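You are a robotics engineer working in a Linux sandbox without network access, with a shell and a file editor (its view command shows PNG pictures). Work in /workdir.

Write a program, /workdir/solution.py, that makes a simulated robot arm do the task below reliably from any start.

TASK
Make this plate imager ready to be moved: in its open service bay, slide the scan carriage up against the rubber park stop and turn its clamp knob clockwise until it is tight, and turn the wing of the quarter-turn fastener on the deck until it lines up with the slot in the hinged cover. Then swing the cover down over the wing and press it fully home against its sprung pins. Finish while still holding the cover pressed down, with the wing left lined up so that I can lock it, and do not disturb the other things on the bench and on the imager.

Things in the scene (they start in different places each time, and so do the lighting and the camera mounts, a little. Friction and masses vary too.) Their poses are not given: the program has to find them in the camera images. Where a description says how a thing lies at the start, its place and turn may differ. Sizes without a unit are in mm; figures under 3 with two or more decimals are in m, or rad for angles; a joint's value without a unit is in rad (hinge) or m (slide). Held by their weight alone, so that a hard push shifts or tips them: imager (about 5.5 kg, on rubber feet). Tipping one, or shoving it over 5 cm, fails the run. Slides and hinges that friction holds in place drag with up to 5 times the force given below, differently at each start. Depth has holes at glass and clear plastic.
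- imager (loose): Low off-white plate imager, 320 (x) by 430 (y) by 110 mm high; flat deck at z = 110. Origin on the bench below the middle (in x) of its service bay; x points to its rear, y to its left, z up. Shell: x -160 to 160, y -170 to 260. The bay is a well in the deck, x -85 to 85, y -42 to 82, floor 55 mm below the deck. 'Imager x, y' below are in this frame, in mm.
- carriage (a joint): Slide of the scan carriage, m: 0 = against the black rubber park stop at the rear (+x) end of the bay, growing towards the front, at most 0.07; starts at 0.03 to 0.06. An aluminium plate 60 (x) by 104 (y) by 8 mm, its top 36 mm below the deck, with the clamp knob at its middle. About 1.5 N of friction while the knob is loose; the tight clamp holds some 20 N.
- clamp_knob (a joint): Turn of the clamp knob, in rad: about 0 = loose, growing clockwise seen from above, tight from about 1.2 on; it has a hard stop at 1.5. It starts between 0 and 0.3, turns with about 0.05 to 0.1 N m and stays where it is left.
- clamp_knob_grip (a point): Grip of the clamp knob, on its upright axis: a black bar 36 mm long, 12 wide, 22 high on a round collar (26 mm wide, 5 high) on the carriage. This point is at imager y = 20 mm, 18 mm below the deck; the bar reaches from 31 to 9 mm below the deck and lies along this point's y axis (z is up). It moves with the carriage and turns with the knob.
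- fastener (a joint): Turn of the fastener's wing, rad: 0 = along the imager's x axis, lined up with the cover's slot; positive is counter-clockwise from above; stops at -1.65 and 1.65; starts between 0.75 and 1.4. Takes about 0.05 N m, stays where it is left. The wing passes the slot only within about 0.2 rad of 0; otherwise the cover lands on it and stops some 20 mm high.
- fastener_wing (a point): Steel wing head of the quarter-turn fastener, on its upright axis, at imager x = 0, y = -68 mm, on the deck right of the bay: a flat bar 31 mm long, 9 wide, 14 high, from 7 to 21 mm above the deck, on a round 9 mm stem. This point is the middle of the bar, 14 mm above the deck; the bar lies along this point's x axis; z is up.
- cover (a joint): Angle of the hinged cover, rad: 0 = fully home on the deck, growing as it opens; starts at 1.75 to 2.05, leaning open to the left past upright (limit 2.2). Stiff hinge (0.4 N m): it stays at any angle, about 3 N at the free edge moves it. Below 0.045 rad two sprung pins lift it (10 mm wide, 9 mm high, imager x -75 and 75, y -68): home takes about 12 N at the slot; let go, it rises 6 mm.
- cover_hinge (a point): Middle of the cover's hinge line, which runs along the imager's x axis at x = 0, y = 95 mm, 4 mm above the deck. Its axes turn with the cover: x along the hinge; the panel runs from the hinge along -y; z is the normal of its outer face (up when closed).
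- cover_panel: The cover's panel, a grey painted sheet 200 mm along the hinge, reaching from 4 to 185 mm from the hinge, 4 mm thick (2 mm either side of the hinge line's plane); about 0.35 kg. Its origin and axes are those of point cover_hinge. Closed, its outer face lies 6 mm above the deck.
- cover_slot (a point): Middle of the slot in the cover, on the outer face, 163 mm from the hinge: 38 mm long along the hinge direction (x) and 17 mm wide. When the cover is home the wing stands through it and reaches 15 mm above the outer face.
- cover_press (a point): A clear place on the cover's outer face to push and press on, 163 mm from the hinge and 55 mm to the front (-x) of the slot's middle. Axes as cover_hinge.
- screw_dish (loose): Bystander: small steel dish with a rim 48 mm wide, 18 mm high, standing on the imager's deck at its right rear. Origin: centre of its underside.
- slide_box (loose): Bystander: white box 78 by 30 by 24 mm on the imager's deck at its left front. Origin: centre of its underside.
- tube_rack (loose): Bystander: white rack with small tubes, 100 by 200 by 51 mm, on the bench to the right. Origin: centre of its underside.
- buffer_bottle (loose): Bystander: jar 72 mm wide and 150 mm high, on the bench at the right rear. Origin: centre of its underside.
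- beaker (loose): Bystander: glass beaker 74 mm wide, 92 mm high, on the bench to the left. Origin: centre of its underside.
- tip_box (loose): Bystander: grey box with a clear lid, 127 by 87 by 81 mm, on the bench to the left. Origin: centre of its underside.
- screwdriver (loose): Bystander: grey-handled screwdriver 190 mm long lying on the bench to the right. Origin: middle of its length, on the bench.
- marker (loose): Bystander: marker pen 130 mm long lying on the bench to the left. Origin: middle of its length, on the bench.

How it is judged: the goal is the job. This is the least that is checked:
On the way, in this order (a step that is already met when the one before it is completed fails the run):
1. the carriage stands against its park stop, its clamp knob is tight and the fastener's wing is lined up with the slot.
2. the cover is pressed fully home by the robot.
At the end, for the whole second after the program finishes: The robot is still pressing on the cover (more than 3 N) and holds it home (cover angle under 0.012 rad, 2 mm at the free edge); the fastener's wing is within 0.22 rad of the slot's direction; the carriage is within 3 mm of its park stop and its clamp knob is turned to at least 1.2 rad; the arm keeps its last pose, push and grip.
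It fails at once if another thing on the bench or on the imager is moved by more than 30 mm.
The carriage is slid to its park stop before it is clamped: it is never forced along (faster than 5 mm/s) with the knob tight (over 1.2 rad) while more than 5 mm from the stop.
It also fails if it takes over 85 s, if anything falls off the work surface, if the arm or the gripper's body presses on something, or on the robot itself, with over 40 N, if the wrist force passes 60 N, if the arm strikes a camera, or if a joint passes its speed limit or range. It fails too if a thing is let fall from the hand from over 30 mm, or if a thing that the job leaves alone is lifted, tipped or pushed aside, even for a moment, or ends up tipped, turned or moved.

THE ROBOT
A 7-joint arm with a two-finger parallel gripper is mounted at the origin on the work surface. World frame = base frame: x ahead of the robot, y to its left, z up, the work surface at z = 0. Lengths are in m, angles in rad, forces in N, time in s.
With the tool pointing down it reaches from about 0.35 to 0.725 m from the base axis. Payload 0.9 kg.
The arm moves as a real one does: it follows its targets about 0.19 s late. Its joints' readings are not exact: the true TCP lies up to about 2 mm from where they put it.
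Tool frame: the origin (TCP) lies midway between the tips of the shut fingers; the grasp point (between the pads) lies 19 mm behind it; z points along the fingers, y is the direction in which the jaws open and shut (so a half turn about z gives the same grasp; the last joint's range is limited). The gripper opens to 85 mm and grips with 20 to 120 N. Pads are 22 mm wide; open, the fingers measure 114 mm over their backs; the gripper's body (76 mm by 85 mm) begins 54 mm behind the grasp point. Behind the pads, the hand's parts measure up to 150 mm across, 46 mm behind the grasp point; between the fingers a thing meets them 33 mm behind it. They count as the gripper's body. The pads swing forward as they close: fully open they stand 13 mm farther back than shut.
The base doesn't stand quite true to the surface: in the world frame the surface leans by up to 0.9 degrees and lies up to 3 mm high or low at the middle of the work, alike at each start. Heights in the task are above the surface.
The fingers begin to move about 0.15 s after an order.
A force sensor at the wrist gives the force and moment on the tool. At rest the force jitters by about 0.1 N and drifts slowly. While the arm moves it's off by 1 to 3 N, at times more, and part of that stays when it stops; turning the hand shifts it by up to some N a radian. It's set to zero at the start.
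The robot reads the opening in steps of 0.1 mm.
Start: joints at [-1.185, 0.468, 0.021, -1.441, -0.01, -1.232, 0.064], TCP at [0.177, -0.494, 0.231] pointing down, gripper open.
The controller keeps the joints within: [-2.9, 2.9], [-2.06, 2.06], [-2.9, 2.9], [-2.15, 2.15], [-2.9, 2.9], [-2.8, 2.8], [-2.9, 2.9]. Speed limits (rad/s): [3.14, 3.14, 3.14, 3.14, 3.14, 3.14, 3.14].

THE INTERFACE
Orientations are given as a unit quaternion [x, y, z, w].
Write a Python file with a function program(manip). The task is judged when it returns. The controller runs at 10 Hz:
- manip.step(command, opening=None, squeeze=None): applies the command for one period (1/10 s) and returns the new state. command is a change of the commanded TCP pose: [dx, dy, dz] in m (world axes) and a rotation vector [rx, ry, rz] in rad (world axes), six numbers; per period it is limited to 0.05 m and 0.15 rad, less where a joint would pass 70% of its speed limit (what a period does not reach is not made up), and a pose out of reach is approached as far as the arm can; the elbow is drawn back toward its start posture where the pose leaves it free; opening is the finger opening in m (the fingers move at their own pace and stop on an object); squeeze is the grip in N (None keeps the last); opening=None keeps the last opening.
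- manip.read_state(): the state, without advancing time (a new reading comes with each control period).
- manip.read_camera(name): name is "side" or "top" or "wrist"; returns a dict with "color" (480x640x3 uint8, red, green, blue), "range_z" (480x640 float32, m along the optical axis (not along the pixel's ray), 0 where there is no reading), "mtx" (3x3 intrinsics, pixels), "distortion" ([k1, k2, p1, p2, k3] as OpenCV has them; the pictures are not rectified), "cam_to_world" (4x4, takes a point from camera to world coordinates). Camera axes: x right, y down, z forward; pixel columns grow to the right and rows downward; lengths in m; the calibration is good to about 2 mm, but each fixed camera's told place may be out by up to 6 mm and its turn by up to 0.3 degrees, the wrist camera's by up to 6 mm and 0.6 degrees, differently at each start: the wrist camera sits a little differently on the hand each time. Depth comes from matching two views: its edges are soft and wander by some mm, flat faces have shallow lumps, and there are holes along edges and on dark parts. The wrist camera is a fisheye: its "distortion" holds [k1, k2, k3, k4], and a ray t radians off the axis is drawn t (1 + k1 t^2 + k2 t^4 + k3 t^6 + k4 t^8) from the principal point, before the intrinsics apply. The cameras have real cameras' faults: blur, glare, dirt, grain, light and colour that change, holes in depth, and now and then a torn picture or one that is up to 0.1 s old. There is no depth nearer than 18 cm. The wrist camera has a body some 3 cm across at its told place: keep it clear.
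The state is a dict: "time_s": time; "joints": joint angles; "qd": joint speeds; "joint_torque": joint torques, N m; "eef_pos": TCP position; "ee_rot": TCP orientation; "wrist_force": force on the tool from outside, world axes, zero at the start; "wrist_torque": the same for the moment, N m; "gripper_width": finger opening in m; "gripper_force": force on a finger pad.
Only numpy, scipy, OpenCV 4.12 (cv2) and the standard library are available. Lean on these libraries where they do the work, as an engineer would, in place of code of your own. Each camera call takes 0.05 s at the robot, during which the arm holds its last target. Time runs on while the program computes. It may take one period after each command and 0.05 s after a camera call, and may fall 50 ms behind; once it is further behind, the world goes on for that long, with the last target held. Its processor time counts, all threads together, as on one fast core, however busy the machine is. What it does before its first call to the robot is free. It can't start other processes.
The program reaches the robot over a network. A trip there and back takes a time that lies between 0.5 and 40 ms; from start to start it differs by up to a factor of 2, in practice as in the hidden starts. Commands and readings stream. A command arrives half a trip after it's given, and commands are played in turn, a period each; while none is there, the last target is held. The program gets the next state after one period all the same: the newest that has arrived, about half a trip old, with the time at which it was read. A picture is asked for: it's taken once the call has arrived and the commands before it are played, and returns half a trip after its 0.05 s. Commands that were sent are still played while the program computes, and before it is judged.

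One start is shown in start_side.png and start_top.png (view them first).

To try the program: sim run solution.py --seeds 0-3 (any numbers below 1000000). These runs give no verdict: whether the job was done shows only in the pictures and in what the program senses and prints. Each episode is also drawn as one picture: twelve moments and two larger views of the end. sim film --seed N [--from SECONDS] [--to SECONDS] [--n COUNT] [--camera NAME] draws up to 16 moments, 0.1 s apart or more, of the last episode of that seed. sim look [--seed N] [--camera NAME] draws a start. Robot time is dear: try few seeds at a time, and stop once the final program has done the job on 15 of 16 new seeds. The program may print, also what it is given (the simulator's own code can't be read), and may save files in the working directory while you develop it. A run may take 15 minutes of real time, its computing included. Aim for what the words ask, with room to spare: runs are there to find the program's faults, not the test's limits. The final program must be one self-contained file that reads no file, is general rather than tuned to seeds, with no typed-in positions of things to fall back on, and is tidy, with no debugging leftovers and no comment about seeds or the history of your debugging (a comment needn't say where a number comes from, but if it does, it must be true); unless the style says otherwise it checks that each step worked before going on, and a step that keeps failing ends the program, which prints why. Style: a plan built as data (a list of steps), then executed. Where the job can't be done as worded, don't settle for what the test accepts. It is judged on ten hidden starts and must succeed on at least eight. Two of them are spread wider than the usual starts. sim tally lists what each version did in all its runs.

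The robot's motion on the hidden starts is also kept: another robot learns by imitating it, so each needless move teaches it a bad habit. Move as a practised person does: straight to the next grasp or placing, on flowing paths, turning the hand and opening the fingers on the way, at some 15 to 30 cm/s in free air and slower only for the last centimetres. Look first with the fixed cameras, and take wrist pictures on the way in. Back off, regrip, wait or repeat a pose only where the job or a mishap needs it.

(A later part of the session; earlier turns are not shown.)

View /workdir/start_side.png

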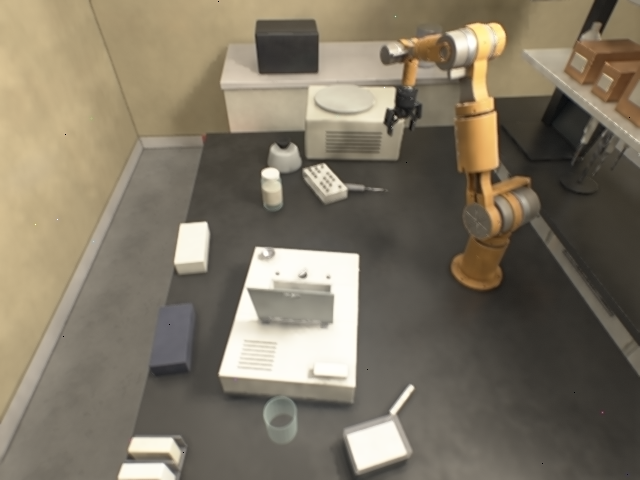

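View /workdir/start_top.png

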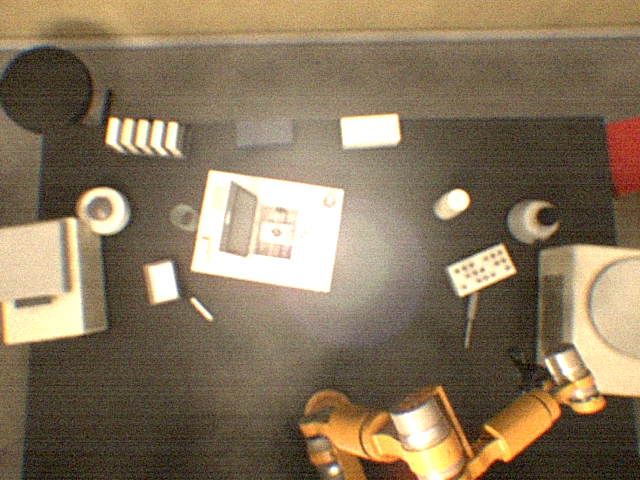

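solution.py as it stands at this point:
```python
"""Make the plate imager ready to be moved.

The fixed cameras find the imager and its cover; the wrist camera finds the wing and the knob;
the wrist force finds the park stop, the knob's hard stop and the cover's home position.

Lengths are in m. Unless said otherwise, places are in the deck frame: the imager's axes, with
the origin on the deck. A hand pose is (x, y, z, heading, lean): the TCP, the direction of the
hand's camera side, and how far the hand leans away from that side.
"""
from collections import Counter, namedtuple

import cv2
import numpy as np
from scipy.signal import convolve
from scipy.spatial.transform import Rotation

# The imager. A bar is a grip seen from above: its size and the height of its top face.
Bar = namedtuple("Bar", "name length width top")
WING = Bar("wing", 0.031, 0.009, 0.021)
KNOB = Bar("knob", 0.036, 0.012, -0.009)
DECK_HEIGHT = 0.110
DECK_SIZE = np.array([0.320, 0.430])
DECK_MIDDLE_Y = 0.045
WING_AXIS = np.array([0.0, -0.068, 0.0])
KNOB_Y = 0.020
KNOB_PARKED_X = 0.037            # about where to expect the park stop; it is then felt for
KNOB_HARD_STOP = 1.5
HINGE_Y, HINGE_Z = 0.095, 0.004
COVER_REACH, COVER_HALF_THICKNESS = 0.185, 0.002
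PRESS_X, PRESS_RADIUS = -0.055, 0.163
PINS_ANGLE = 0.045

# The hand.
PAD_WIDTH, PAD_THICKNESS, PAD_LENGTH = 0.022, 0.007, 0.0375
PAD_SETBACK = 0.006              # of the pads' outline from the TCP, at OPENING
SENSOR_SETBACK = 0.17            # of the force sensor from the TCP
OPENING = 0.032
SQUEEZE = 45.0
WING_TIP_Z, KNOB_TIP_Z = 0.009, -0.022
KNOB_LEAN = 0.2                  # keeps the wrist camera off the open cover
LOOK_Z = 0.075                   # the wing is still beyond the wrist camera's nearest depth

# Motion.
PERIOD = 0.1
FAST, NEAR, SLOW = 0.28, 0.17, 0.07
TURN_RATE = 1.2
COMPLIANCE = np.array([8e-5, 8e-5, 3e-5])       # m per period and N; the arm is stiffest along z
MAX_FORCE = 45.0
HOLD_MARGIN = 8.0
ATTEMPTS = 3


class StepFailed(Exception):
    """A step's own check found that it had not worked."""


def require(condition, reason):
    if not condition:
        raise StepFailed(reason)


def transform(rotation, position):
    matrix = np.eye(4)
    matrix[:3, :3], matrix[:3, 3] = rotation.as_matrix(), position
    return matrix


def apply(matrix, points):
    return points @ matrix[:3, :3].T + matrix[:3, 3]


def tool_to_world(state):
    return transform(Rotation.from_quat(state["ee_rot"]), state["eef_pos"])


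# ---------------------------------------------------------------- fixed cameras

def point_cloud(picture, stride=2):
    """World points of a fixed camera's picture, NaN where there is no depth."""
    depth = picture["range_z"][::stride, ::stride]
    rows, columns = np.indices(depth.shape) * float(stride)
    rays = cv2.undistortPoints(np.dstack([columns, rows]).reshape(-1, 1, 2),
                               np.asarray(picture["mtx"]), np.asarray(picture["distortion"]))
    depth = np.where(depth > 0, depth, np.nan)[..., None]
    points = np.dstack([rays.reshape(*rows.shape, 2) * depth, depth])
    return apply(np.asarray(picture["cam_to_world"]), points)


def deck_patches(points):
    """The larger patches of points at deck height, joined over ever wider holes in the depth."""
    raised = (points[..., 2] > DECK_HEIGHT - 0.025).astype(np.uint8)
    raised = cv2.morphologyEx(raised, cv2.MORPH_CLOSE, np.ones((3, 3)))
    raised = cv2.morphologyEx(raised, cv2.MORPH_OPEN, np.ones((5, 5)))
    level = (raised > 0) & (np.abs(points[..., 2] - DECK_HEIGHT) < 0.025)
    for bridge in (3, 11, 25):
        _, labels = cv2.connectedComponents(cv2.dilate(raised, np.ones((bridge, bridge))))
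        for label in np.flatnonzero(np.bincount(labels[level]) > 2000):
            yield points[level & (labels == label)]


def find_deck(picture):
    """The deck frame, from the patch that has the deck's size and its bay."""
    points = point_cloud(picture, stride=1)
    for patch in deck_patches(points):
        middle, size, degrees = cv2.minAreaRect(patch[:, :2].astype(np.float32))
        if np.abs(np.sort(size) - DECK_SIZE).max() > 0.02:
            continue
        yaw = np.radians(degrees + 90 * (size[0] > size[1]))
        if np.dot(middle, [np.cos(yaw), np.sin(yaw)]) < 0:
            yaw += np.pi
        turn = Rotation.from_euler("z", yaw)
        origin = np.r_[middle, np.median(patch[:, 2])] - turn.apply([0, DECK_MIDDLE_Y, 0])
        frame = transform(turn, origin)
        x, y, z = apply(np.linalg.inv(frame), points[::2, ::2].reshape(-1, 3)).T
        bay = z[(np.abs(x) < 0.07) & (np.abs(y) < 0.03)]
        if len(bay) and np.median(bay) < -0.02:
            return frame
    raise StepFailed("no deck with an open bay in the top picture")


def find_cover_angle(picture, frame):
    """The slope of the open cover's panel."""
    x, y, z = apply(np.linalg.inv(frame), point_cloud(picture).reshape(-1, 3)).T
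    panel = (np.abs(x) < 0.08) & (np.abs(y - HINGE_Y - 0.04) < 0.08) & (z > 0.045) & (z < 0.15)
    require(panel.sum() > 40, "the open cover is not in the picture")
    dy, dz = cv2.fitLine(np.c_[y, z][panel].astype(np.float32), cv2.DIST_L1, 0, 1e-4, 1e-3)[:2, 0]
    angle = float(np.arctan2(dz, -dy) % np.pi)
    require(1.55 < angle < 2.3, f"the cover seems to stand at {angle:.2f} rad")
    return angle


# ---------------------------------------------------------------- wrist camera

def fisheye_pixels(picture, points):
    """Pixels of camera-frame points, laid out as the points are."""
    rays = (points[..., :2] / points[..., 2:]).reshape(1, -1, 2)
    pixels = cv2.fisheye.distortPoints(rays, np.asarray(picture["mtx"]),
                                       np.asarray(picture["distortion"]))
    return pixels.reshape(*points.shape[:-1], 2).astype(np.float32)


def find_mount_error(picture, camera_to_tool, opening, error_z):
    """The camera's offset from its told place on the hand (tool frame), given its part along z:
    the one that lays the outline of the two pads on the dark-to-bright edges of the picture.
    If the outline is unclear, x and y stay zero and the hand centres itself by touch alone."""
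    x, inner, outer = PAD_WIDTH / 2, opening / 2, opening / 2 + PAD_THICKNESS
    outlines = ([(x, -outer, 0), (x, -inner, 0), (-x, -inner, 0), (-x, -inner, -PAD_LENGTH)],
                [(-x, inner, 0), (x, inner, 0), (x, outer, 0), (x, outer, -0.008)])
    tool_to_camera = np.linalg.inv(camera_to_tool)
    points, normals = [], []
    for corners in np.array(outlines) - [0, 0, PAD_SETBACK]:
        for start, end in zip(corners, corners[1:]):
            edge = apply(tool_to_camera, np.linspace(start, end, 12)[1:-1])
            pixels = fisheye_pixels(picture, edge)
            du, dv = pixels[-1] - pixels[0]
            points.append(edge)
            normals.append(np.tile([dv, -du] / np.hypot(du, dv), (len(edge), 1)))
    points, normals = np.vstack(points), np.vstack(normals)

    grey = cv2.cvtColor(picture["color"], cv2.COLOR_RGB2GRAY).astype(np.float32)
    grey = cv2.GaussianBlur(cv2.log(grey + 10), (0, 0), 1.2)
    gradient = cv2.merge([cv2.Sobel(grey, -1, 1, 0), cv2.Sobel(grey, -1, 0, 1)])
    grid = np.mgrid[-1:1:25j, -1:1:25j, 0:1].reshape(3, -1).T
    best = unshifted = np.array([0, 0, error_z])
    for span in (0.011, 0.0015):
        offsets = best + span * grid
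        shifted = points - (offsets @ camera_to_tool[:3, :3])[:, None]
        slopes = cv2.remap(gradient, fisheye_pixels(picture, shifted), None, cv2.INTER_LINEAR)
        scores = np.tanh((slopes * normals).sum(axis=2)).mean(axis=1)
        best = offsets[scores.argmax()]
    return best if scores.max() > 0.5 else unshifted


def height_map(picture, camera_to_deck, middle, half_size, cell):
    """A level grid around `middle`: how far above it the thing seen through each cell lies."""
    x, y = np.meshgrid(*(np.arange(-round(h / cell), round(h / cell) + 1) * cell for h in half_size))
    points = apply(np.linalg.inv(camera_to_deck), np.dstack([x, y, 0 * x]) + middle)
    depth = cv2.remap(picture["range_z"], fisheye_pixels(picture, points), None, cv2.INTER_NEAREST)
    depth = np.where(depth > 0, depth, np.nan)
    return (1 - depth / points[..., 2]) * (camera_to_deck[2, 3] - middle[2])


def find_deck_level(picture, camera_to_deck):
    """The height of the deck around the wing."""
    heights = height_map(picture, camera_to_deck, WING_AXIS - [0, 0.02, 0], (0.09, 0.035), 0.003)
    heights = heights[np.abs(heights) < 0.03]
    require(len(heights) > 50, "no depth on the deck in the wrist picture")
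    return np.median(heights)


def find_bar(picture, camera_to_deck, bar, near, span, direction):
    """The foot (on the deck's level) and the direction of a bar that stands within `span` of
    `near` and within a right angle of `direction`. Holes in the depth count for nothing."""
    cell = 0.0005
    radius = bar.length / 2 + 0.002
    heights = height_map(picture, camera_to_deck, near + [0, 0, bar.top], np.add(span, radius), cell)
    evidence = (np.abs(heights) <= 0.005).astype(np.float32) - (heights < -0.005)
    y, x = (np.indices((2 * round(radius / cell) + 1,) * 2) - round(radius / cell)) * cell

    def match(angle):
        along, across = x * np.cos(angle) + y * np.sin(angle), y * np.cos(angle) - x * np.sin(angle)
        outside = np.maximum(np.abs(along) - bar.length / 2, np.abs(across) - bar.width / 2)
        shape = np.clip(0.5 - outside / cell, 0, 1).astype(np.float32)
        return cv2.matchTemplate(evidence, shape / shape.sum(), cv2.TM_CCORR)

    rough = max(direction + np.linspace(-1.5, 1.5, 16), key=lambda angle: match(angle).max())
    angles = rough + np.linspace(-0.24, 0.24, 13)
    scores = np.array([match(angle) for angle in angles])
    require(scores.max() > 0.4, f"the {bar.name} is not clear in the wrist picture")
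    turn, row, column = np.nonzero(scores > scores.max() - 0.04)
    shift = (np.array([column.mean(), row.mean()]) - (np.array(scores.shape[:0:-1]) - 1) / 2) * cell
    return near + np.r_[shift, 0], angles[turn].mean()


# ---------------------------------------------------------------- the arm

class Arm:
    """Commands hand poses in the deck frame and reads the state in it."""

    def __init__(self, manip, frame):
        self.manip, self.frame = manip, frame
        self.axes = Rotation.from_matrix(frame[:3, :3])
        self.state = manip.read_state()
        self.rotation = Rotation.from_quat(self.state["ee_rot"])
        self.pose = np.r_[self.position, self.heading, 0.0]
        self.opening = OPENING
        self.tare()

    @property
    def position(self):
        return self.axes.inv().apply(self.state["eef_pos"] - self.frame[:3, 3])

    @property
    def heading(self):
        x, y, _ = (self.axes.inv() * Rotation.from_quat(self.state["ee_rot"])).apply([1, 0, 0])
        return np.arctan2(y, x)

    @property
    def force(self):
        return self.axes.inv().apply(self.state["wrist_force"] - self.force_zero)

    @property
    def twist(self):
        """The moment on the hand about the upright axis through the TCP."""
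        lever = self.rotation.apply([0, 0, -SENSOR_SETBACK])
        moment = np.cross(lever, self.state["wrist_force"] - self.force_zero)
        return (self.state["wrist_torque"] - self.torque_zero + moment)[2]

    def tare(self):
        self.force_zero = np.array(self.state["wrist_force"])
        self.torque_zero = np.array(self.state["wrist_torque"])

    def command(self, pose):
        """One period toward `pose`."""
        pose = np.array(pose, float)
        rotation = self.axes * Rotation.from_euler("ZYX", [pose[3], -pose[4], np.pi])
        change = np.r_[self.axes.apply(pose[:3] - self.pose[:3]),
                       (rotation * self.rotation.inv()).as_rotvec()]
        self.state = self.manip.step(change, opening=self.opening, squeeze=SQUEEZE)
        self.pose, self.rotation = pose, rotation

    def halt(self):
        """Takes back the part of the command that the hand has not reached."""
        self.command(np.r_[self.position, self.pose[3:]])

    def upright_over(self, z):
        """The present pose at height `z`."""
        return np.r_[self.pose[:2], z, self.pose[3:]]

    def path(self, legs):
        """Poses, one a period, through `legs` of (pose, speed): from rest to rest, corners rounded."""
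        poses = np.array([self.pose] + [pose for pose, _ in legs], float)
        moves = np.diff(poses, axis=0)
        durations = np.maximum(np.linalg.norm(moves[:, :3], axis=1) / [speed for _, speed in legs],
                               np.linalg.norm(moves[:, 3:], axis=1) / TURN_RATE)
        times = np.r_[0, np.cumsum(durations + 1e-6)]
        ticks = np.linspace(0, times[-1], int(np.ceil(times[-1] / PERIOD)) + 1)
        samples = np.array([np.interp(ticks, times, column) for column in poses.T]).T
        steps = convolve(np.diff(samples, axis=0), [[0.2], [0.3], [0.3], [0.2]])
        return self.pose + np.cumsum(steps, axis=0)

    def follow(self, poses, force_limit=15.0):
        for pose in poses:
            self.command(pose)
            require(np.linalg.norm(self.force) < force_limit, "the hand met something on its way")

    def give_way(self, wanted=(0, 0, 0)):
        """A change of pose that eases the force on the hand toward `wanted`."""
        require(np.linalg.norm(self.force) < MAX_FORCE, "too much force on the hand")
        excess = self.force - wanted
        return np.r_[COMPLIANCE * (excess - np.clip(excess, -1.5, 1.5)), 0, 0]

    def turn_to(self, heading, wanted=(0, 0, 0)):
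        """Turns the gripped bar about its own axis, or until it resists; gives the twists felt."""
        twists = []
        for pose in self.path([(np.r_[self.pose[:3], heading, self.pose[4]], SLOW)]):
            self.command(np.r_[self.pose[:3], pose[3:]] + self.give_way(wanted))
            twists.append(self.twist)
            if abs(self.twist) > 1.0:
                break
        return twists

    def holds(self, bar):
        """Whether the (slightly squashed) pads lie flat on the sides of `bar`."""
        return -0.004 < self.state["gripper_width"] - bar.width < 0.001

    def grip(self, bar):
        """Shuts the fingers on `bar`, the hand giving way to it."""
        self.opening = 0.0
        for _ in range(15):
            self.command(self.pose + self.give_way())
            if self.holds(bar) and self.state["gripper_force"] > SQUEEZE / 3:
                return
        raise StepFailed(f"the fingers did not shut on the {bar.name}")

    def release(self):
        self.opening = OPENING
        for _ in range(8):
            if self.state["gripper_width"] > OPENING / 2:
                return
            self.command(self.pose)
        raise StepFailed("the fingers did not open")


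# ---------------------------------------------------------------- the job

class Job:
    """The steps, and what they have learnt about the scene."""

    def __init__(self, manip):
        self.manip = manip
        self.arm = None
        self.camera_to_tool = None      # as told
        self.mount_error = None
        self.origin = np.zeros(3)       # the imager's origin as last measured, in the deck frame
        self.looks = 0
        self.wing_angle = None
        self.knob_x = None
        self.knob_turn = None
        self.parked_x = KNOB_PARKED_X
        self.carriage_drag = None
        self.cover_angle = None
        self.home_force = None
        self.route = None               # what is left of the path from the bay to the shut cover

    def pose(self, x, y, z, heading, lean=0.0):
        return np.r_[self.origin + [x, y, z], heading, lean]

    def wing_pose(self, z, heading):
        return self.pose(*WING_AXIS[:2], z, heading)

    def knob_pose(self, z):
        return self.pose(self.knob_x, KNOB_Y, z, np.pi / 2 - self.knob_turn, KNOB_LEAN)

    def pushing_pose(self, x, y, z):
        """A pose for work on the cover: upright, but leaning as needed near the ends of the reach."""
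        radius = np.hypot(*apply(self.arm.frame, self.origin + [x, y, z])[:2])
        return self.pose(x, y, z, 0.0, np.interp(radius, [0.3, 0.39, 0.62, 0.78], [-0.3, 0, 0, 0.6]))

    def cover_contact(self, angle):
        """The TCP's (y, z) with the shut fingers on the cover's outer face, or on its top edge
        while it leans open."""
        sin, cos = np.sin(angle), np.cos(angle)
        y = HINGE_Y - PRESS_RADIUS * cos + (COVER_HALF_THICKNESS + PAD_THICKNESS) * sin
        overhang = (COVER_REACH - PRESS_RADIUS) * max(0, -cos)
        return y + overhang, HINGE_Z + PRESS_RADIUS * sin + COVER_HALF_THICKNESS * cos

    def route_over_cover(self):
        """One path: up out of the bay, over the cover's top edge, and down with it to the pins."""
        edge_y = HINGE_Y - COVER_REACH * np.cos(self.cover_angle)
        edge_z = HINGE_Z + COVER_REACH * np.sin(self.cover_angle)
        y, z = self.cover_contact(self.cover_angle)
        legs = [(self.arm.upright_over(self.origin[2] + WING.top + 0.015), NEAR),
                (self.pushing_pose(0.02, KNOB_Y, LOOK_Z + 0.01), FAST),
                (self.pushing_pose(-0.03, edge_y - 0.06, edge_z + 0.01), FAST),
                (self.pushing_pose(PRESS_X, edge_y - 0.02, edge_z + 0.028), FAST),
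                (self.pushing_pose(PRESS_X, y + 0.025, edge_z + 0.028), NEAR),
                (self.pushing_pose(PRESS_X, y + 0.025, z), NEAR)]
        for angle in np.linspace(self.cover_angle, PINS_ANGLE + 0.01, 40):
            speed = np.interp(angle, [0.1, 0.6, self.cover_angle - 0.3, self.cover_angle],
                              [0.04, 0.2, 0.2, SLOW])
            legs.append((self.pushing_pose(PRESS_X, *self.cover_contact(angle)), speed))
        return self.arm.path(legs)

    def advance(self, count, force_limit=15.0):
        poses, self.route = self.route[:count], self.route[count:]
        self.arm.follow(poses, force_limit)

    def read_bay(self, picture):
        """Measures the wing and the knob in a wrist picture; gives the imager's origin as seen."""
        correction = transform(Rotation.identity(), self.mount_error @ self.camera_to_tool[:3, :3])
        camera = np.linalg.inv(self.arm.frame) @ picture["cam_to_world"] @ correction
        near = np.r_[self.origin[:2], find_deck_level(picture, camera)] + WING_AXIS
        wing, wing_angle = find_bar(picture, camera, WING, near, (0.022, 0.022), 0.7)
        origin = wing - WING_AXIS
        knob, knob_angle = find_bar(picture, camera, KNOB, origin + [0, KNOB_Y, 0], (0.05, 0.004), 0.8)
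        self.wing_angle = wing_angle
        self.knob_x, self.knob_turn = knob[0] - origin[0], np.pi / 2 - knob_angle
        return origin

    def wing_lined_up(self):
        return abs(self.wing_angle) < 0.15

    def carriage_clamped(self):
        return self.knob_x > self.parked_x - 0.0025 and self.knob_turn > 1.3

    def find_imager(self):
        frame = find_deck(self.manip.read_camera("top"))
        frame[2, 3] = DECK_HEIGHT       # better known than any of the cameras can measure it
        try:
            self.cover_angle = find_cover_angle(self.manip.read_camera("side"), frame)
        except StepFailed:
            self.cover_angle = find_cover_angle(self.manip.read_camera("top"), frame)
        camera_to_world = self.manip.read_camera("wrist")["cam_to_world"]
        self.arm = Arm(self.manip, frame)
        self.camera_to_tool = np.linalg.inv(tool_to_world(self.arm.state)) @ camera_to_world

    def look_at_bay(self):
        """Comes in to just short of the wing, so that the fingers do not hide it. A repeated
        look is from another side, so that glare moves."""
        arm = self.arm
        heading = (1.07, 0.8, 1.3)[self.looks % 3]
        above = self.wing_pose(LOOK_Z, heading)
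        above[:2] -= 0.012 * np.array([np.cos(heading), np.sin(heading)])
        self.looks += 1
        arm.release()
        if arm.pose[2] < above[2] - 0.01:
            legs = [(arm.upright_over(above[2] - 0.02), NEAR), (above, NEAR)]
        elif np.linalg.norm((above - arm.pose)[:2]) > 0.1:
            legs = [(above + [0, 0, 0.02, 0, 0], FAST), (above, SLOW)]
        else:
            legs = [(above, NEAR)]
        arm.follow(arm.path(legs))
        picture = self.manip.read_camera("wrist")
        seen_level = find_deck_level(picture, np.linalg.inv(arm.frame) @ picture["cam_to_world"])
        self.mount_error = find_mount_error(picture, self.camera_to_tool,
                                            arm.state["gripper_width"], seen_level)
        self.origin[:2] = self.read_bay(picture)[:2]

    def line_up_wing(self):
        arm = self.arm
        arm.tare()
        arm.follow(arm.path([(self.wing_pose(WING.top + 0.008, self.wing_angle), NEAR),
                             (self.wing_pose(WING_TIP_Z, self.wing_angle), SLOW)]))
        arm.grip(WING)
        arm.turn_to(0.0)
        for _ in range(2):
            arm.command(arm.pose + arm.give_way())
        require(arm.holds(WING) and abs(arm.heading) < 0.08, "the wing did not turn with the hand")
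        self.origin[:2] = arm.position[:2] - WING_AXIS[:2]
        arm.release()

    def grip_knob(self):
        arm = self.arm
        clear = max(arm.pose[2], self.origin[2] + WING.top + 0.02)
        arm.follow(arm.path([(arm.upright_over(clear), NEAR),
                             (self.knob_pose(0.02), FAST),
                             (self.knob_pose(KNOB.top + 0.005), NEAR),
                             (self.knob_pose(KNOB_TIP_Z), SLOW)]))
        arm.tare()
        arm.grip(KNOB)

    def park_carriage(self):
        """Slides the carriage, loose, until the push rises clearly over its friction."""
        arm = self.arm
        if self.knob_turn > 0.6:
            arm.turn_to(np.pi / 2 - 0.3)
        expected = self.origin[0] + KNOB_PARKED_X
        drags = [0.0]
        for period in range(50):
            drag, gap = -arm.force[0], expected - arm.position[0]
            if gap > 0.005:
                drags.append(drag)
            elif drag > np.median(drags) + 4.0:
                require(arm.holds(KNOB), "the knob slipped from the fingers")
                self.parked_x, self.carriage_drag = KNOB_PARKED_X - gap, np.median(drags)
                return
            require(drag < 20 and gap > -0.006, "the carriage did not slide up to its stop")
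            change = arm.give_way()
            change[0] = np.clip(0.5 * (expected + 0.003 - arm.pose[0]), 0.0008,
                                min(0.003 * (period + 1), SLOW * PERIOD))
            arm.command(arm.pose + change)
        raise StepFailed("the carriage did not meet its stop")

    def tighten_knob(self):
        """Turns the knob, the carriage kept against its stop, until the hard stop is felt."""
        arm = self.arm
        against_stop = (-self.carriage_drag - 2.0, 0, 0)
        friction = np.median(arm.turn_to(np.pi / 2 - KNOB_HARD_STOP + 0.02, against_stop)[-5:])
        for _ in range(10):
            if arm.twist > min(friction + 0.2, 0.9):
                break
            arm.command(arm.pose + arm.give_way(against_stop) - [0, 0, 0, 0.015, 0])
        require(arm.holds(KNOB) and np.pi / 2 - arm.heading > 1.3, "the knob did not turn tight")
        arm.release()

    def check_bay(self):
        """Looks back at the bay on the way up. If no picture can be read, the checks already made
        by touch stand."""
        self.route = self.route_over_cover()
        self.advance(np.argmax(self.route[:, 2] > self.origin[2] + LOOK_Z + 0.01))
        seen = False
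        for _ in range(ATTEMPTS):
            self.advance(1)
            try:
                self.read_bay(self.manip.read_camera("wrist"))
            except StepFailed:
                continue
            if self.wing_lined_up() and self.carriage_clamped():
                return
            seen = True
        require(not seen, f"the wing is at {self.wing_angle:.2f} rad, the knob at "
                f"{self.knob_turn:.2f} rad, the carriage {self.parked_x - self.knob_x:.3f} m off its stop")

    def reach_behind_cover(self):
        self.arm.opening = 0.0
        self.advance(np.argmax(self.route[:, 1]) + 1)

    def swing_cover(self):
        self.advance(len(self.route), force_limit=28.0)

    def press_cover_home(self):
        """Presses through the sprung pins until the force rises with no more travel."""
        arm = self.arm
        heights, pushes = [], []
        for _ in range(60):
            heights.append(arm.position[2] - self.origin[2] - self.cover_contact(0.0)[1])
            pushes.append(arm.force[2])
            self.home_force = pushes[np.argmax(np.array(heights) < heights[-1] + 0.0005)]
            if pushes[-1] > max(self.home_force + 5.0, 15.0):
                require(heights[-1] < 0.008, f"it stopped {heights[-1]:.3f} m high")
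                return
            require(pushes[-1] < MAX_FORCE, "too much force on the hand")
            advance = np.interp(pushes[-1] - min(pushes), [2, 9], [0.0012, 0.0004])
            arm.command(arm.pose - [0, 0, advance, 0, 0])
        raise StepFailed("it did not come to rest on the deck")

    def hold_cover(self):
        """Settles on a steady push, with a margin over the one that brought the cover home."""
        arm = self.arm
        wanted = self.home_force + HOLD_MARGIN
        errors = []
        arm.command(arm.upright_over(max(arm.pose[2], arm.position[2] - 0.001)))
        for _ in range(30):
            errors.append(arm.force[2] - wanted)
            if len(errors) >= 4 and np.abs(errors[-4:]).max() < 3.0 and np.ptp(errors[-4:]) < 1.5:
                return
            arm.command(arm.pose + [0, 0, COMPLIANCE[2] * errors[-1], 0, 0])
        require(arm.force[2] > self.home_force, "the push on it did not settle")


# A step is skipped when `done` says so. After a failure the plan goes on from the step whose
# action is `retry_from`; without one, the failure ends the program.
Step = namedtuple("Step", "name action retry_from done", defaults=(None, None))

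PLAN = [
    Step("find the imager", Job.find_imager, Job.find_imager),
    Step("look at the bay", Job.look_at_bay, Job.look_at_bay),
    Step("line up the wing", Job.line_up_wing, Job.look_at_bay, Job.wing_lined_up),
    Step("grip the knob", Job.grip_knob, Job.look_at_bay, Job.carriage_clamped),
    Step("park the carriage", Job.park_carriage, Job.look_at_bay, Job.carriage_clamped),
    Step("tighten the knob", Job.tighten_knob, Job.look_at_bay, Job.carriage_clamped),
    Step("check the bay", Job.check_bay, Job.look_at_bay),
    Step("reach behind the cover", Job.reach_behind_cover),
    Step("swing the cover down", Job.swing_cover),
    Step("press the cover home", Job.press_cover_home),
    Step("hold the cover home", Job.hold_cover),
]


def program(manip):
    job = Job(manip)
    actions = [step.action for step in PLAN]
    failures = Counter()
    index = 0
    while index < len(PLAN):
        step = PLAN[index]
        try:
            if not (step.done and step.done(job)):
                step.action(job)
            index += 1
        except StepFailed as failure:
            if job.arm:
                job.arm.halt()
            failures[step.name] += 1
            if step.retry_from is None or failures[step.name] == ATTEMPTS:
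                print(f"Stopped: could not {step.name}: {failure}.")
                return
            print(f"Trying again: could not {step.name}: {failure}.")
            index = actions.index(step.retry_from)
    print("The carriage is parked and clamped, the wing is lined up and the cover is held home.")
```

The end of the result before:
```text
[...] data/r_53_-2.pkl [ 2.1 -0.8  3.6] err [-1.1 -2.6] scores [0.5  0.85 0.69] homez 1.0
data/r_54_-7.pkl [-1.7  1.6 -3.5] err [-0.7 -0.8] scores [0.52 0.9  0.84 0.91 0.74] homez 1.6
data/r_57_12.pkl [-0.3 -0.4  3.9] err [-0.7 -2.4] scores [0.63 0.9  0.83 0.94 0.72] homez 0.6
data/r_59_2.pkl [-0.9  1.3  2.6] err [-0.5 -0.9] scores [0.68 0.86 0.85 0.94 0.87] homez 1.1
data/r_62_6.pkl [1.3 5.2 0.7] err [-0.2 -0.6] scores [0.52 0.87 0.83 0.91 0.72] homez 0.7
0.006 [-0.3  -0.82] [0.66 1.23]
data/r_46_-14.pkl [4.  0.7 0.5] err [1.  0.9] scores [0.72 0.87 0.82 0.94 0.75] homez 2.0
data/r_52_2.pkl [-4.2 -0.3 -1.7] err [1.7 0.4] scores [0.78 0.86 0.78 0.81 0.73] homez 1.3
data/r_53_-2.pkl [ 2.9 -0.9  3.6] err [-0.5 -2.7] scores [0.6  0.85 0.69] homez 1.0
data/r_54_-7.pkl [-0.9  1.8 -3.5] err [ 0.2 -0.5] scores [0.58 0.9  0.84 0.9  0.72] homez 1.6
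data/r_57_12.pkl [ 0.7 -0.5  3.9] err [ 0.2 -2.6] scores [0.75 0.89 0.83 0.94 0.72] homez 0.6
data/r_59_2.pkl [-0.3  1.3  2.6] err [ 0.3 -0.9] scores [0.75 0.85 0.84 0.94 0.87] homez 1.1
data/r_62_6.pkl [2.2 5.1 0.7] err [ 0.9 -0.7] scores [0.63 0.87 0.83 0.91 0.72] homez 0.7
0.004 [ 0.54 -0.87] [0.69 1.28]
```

```bash
cd /workdir; cat > dev/off3.py <<'E'
import sys,glob,pickle,time,itertools;sys.path.insert(0,'.')
import numpy as np
src=open('solution.py').read().replace("    return best if scores.max() > 0.5 else unshifted","    return best,scores.max(),(slopes*normals).sum(2)[scores.argmax()]")
exec(src)
D=[]
for f in sorted(glob.glob('data/r_*')):
    d=pickle.load(open(f,'rb'));F=d['frame'].copy();F[2,3]=.11
    p,s=[(p,s) for n,nm,p,s in d['pics'] if nm.startswith('look')][0]
    D.append((p,d['c2t'],s['gripper_width'],find_deck_level(p,np.linalg.inv(F)@p['cam_to_world'])))
out=[]
for PAD_SETBACK,PAD_WIDTH,PAD_THICKNESS,dw in itertools.product((0,.002,.004,.006),(.02,.021,.022,.023),(.006,.0065,.007,.0075),(-.001,-.0005,0,.0005)):
    r=[find_mount_error(p,c,w+dw,l) for p,c,w,l in D]
    out.append((np.mean([x[1] for x in r]).round(3),np.min([x[1] for x in r]).round(3),PAD_SETBACK,PAD_WIDTH,PAD_THICKNESS,dw,(np.mean([x[0] for x in r],0)*1e3).round(1).tolist(),np.tanh([x[2] for x in r]).mean(0).reshape(6,-1).mean(1).round(2).tolist()))
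out.sort(reverse=True)
for o in out[:8]+[o for o in out if o[2:6]==(.004,.022,.007,0)]:print(*o)
E
python3 dev/off3.py
```

```text
0.857 0.76 0 0.02 0.0075 -0.001 [1.6, 1.2, 0.9] [0.8199999928474426, 0.9900000095367432, 1.0, 0.8700000047683716, 0.7799999713897705, 0.6899999976158142]
0.854 0.757 0.002 0.02 0.007 -0.001 [0.6, 0.9, 0.9] [0.8199999928474426, 1.0, 1.0, 0.8299999833106995, 0.800000011920929, 0.6800000071525574]
0.851 0.751 0 0.02 0.007 -0.0005 [1.6, 1.2, 0.9] [0.8199999928474426, 1.0, 1.0, 0.8299999833106995, 0.800000011920929, 0.6600000262260437]
0.85 0.758 0 0.021 0.0075 -0.001 [2.1, 1.3, 0.9] [0.8100000023841858, 0.9900000095367432, 0.9800000190734863, 0.8399999737739563, 0.7799999713897705, 0.6899999976158142]
0.85 0.754 0 0.021 0.0075 -0.0005 [2.1, 1.4, 0.9] [0.800000011920929, 0.9900000095367432, 1.0, 0.8500000238418579, 0.7799999713897705, 0.6800000071525574]
0.85 0.751 0 0.02 0.0075 -0.0005 [1.6, 1.4, 0.9] [0.7900000214576721, 0.9900000095367432, 0.9900000095367432, 0.8700000047683716, 0.7799999713897705, 0.6700000166893005]
0.849 0.76 0 0.02 0.007 -0.001 [1.6, 1.0, 0.9] [0.8399999737739563, 0.9800000190734863, 0.9900000095367432, 0.8299999833106995, 0.8100000023841858, 0.6499999761581421]
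0.847 0.747 0.002 0.021 0.007 -0.001 [1.1, 0.9, 0.9] [0.8199999928474426, 1.0, 0.9900000095367432, 0.8199999928474426, 0.800000011920929, 0.6600000262260437]
0.686 0.577 0.004 0.022 0.007 0 [0.6, 1.0, 0.9] [0.7400000095367432, 0.4099999964237213, 0.9399999976158142, 0.6499999761581421, 0.7699999809265137, 0.6200000047683716]
```

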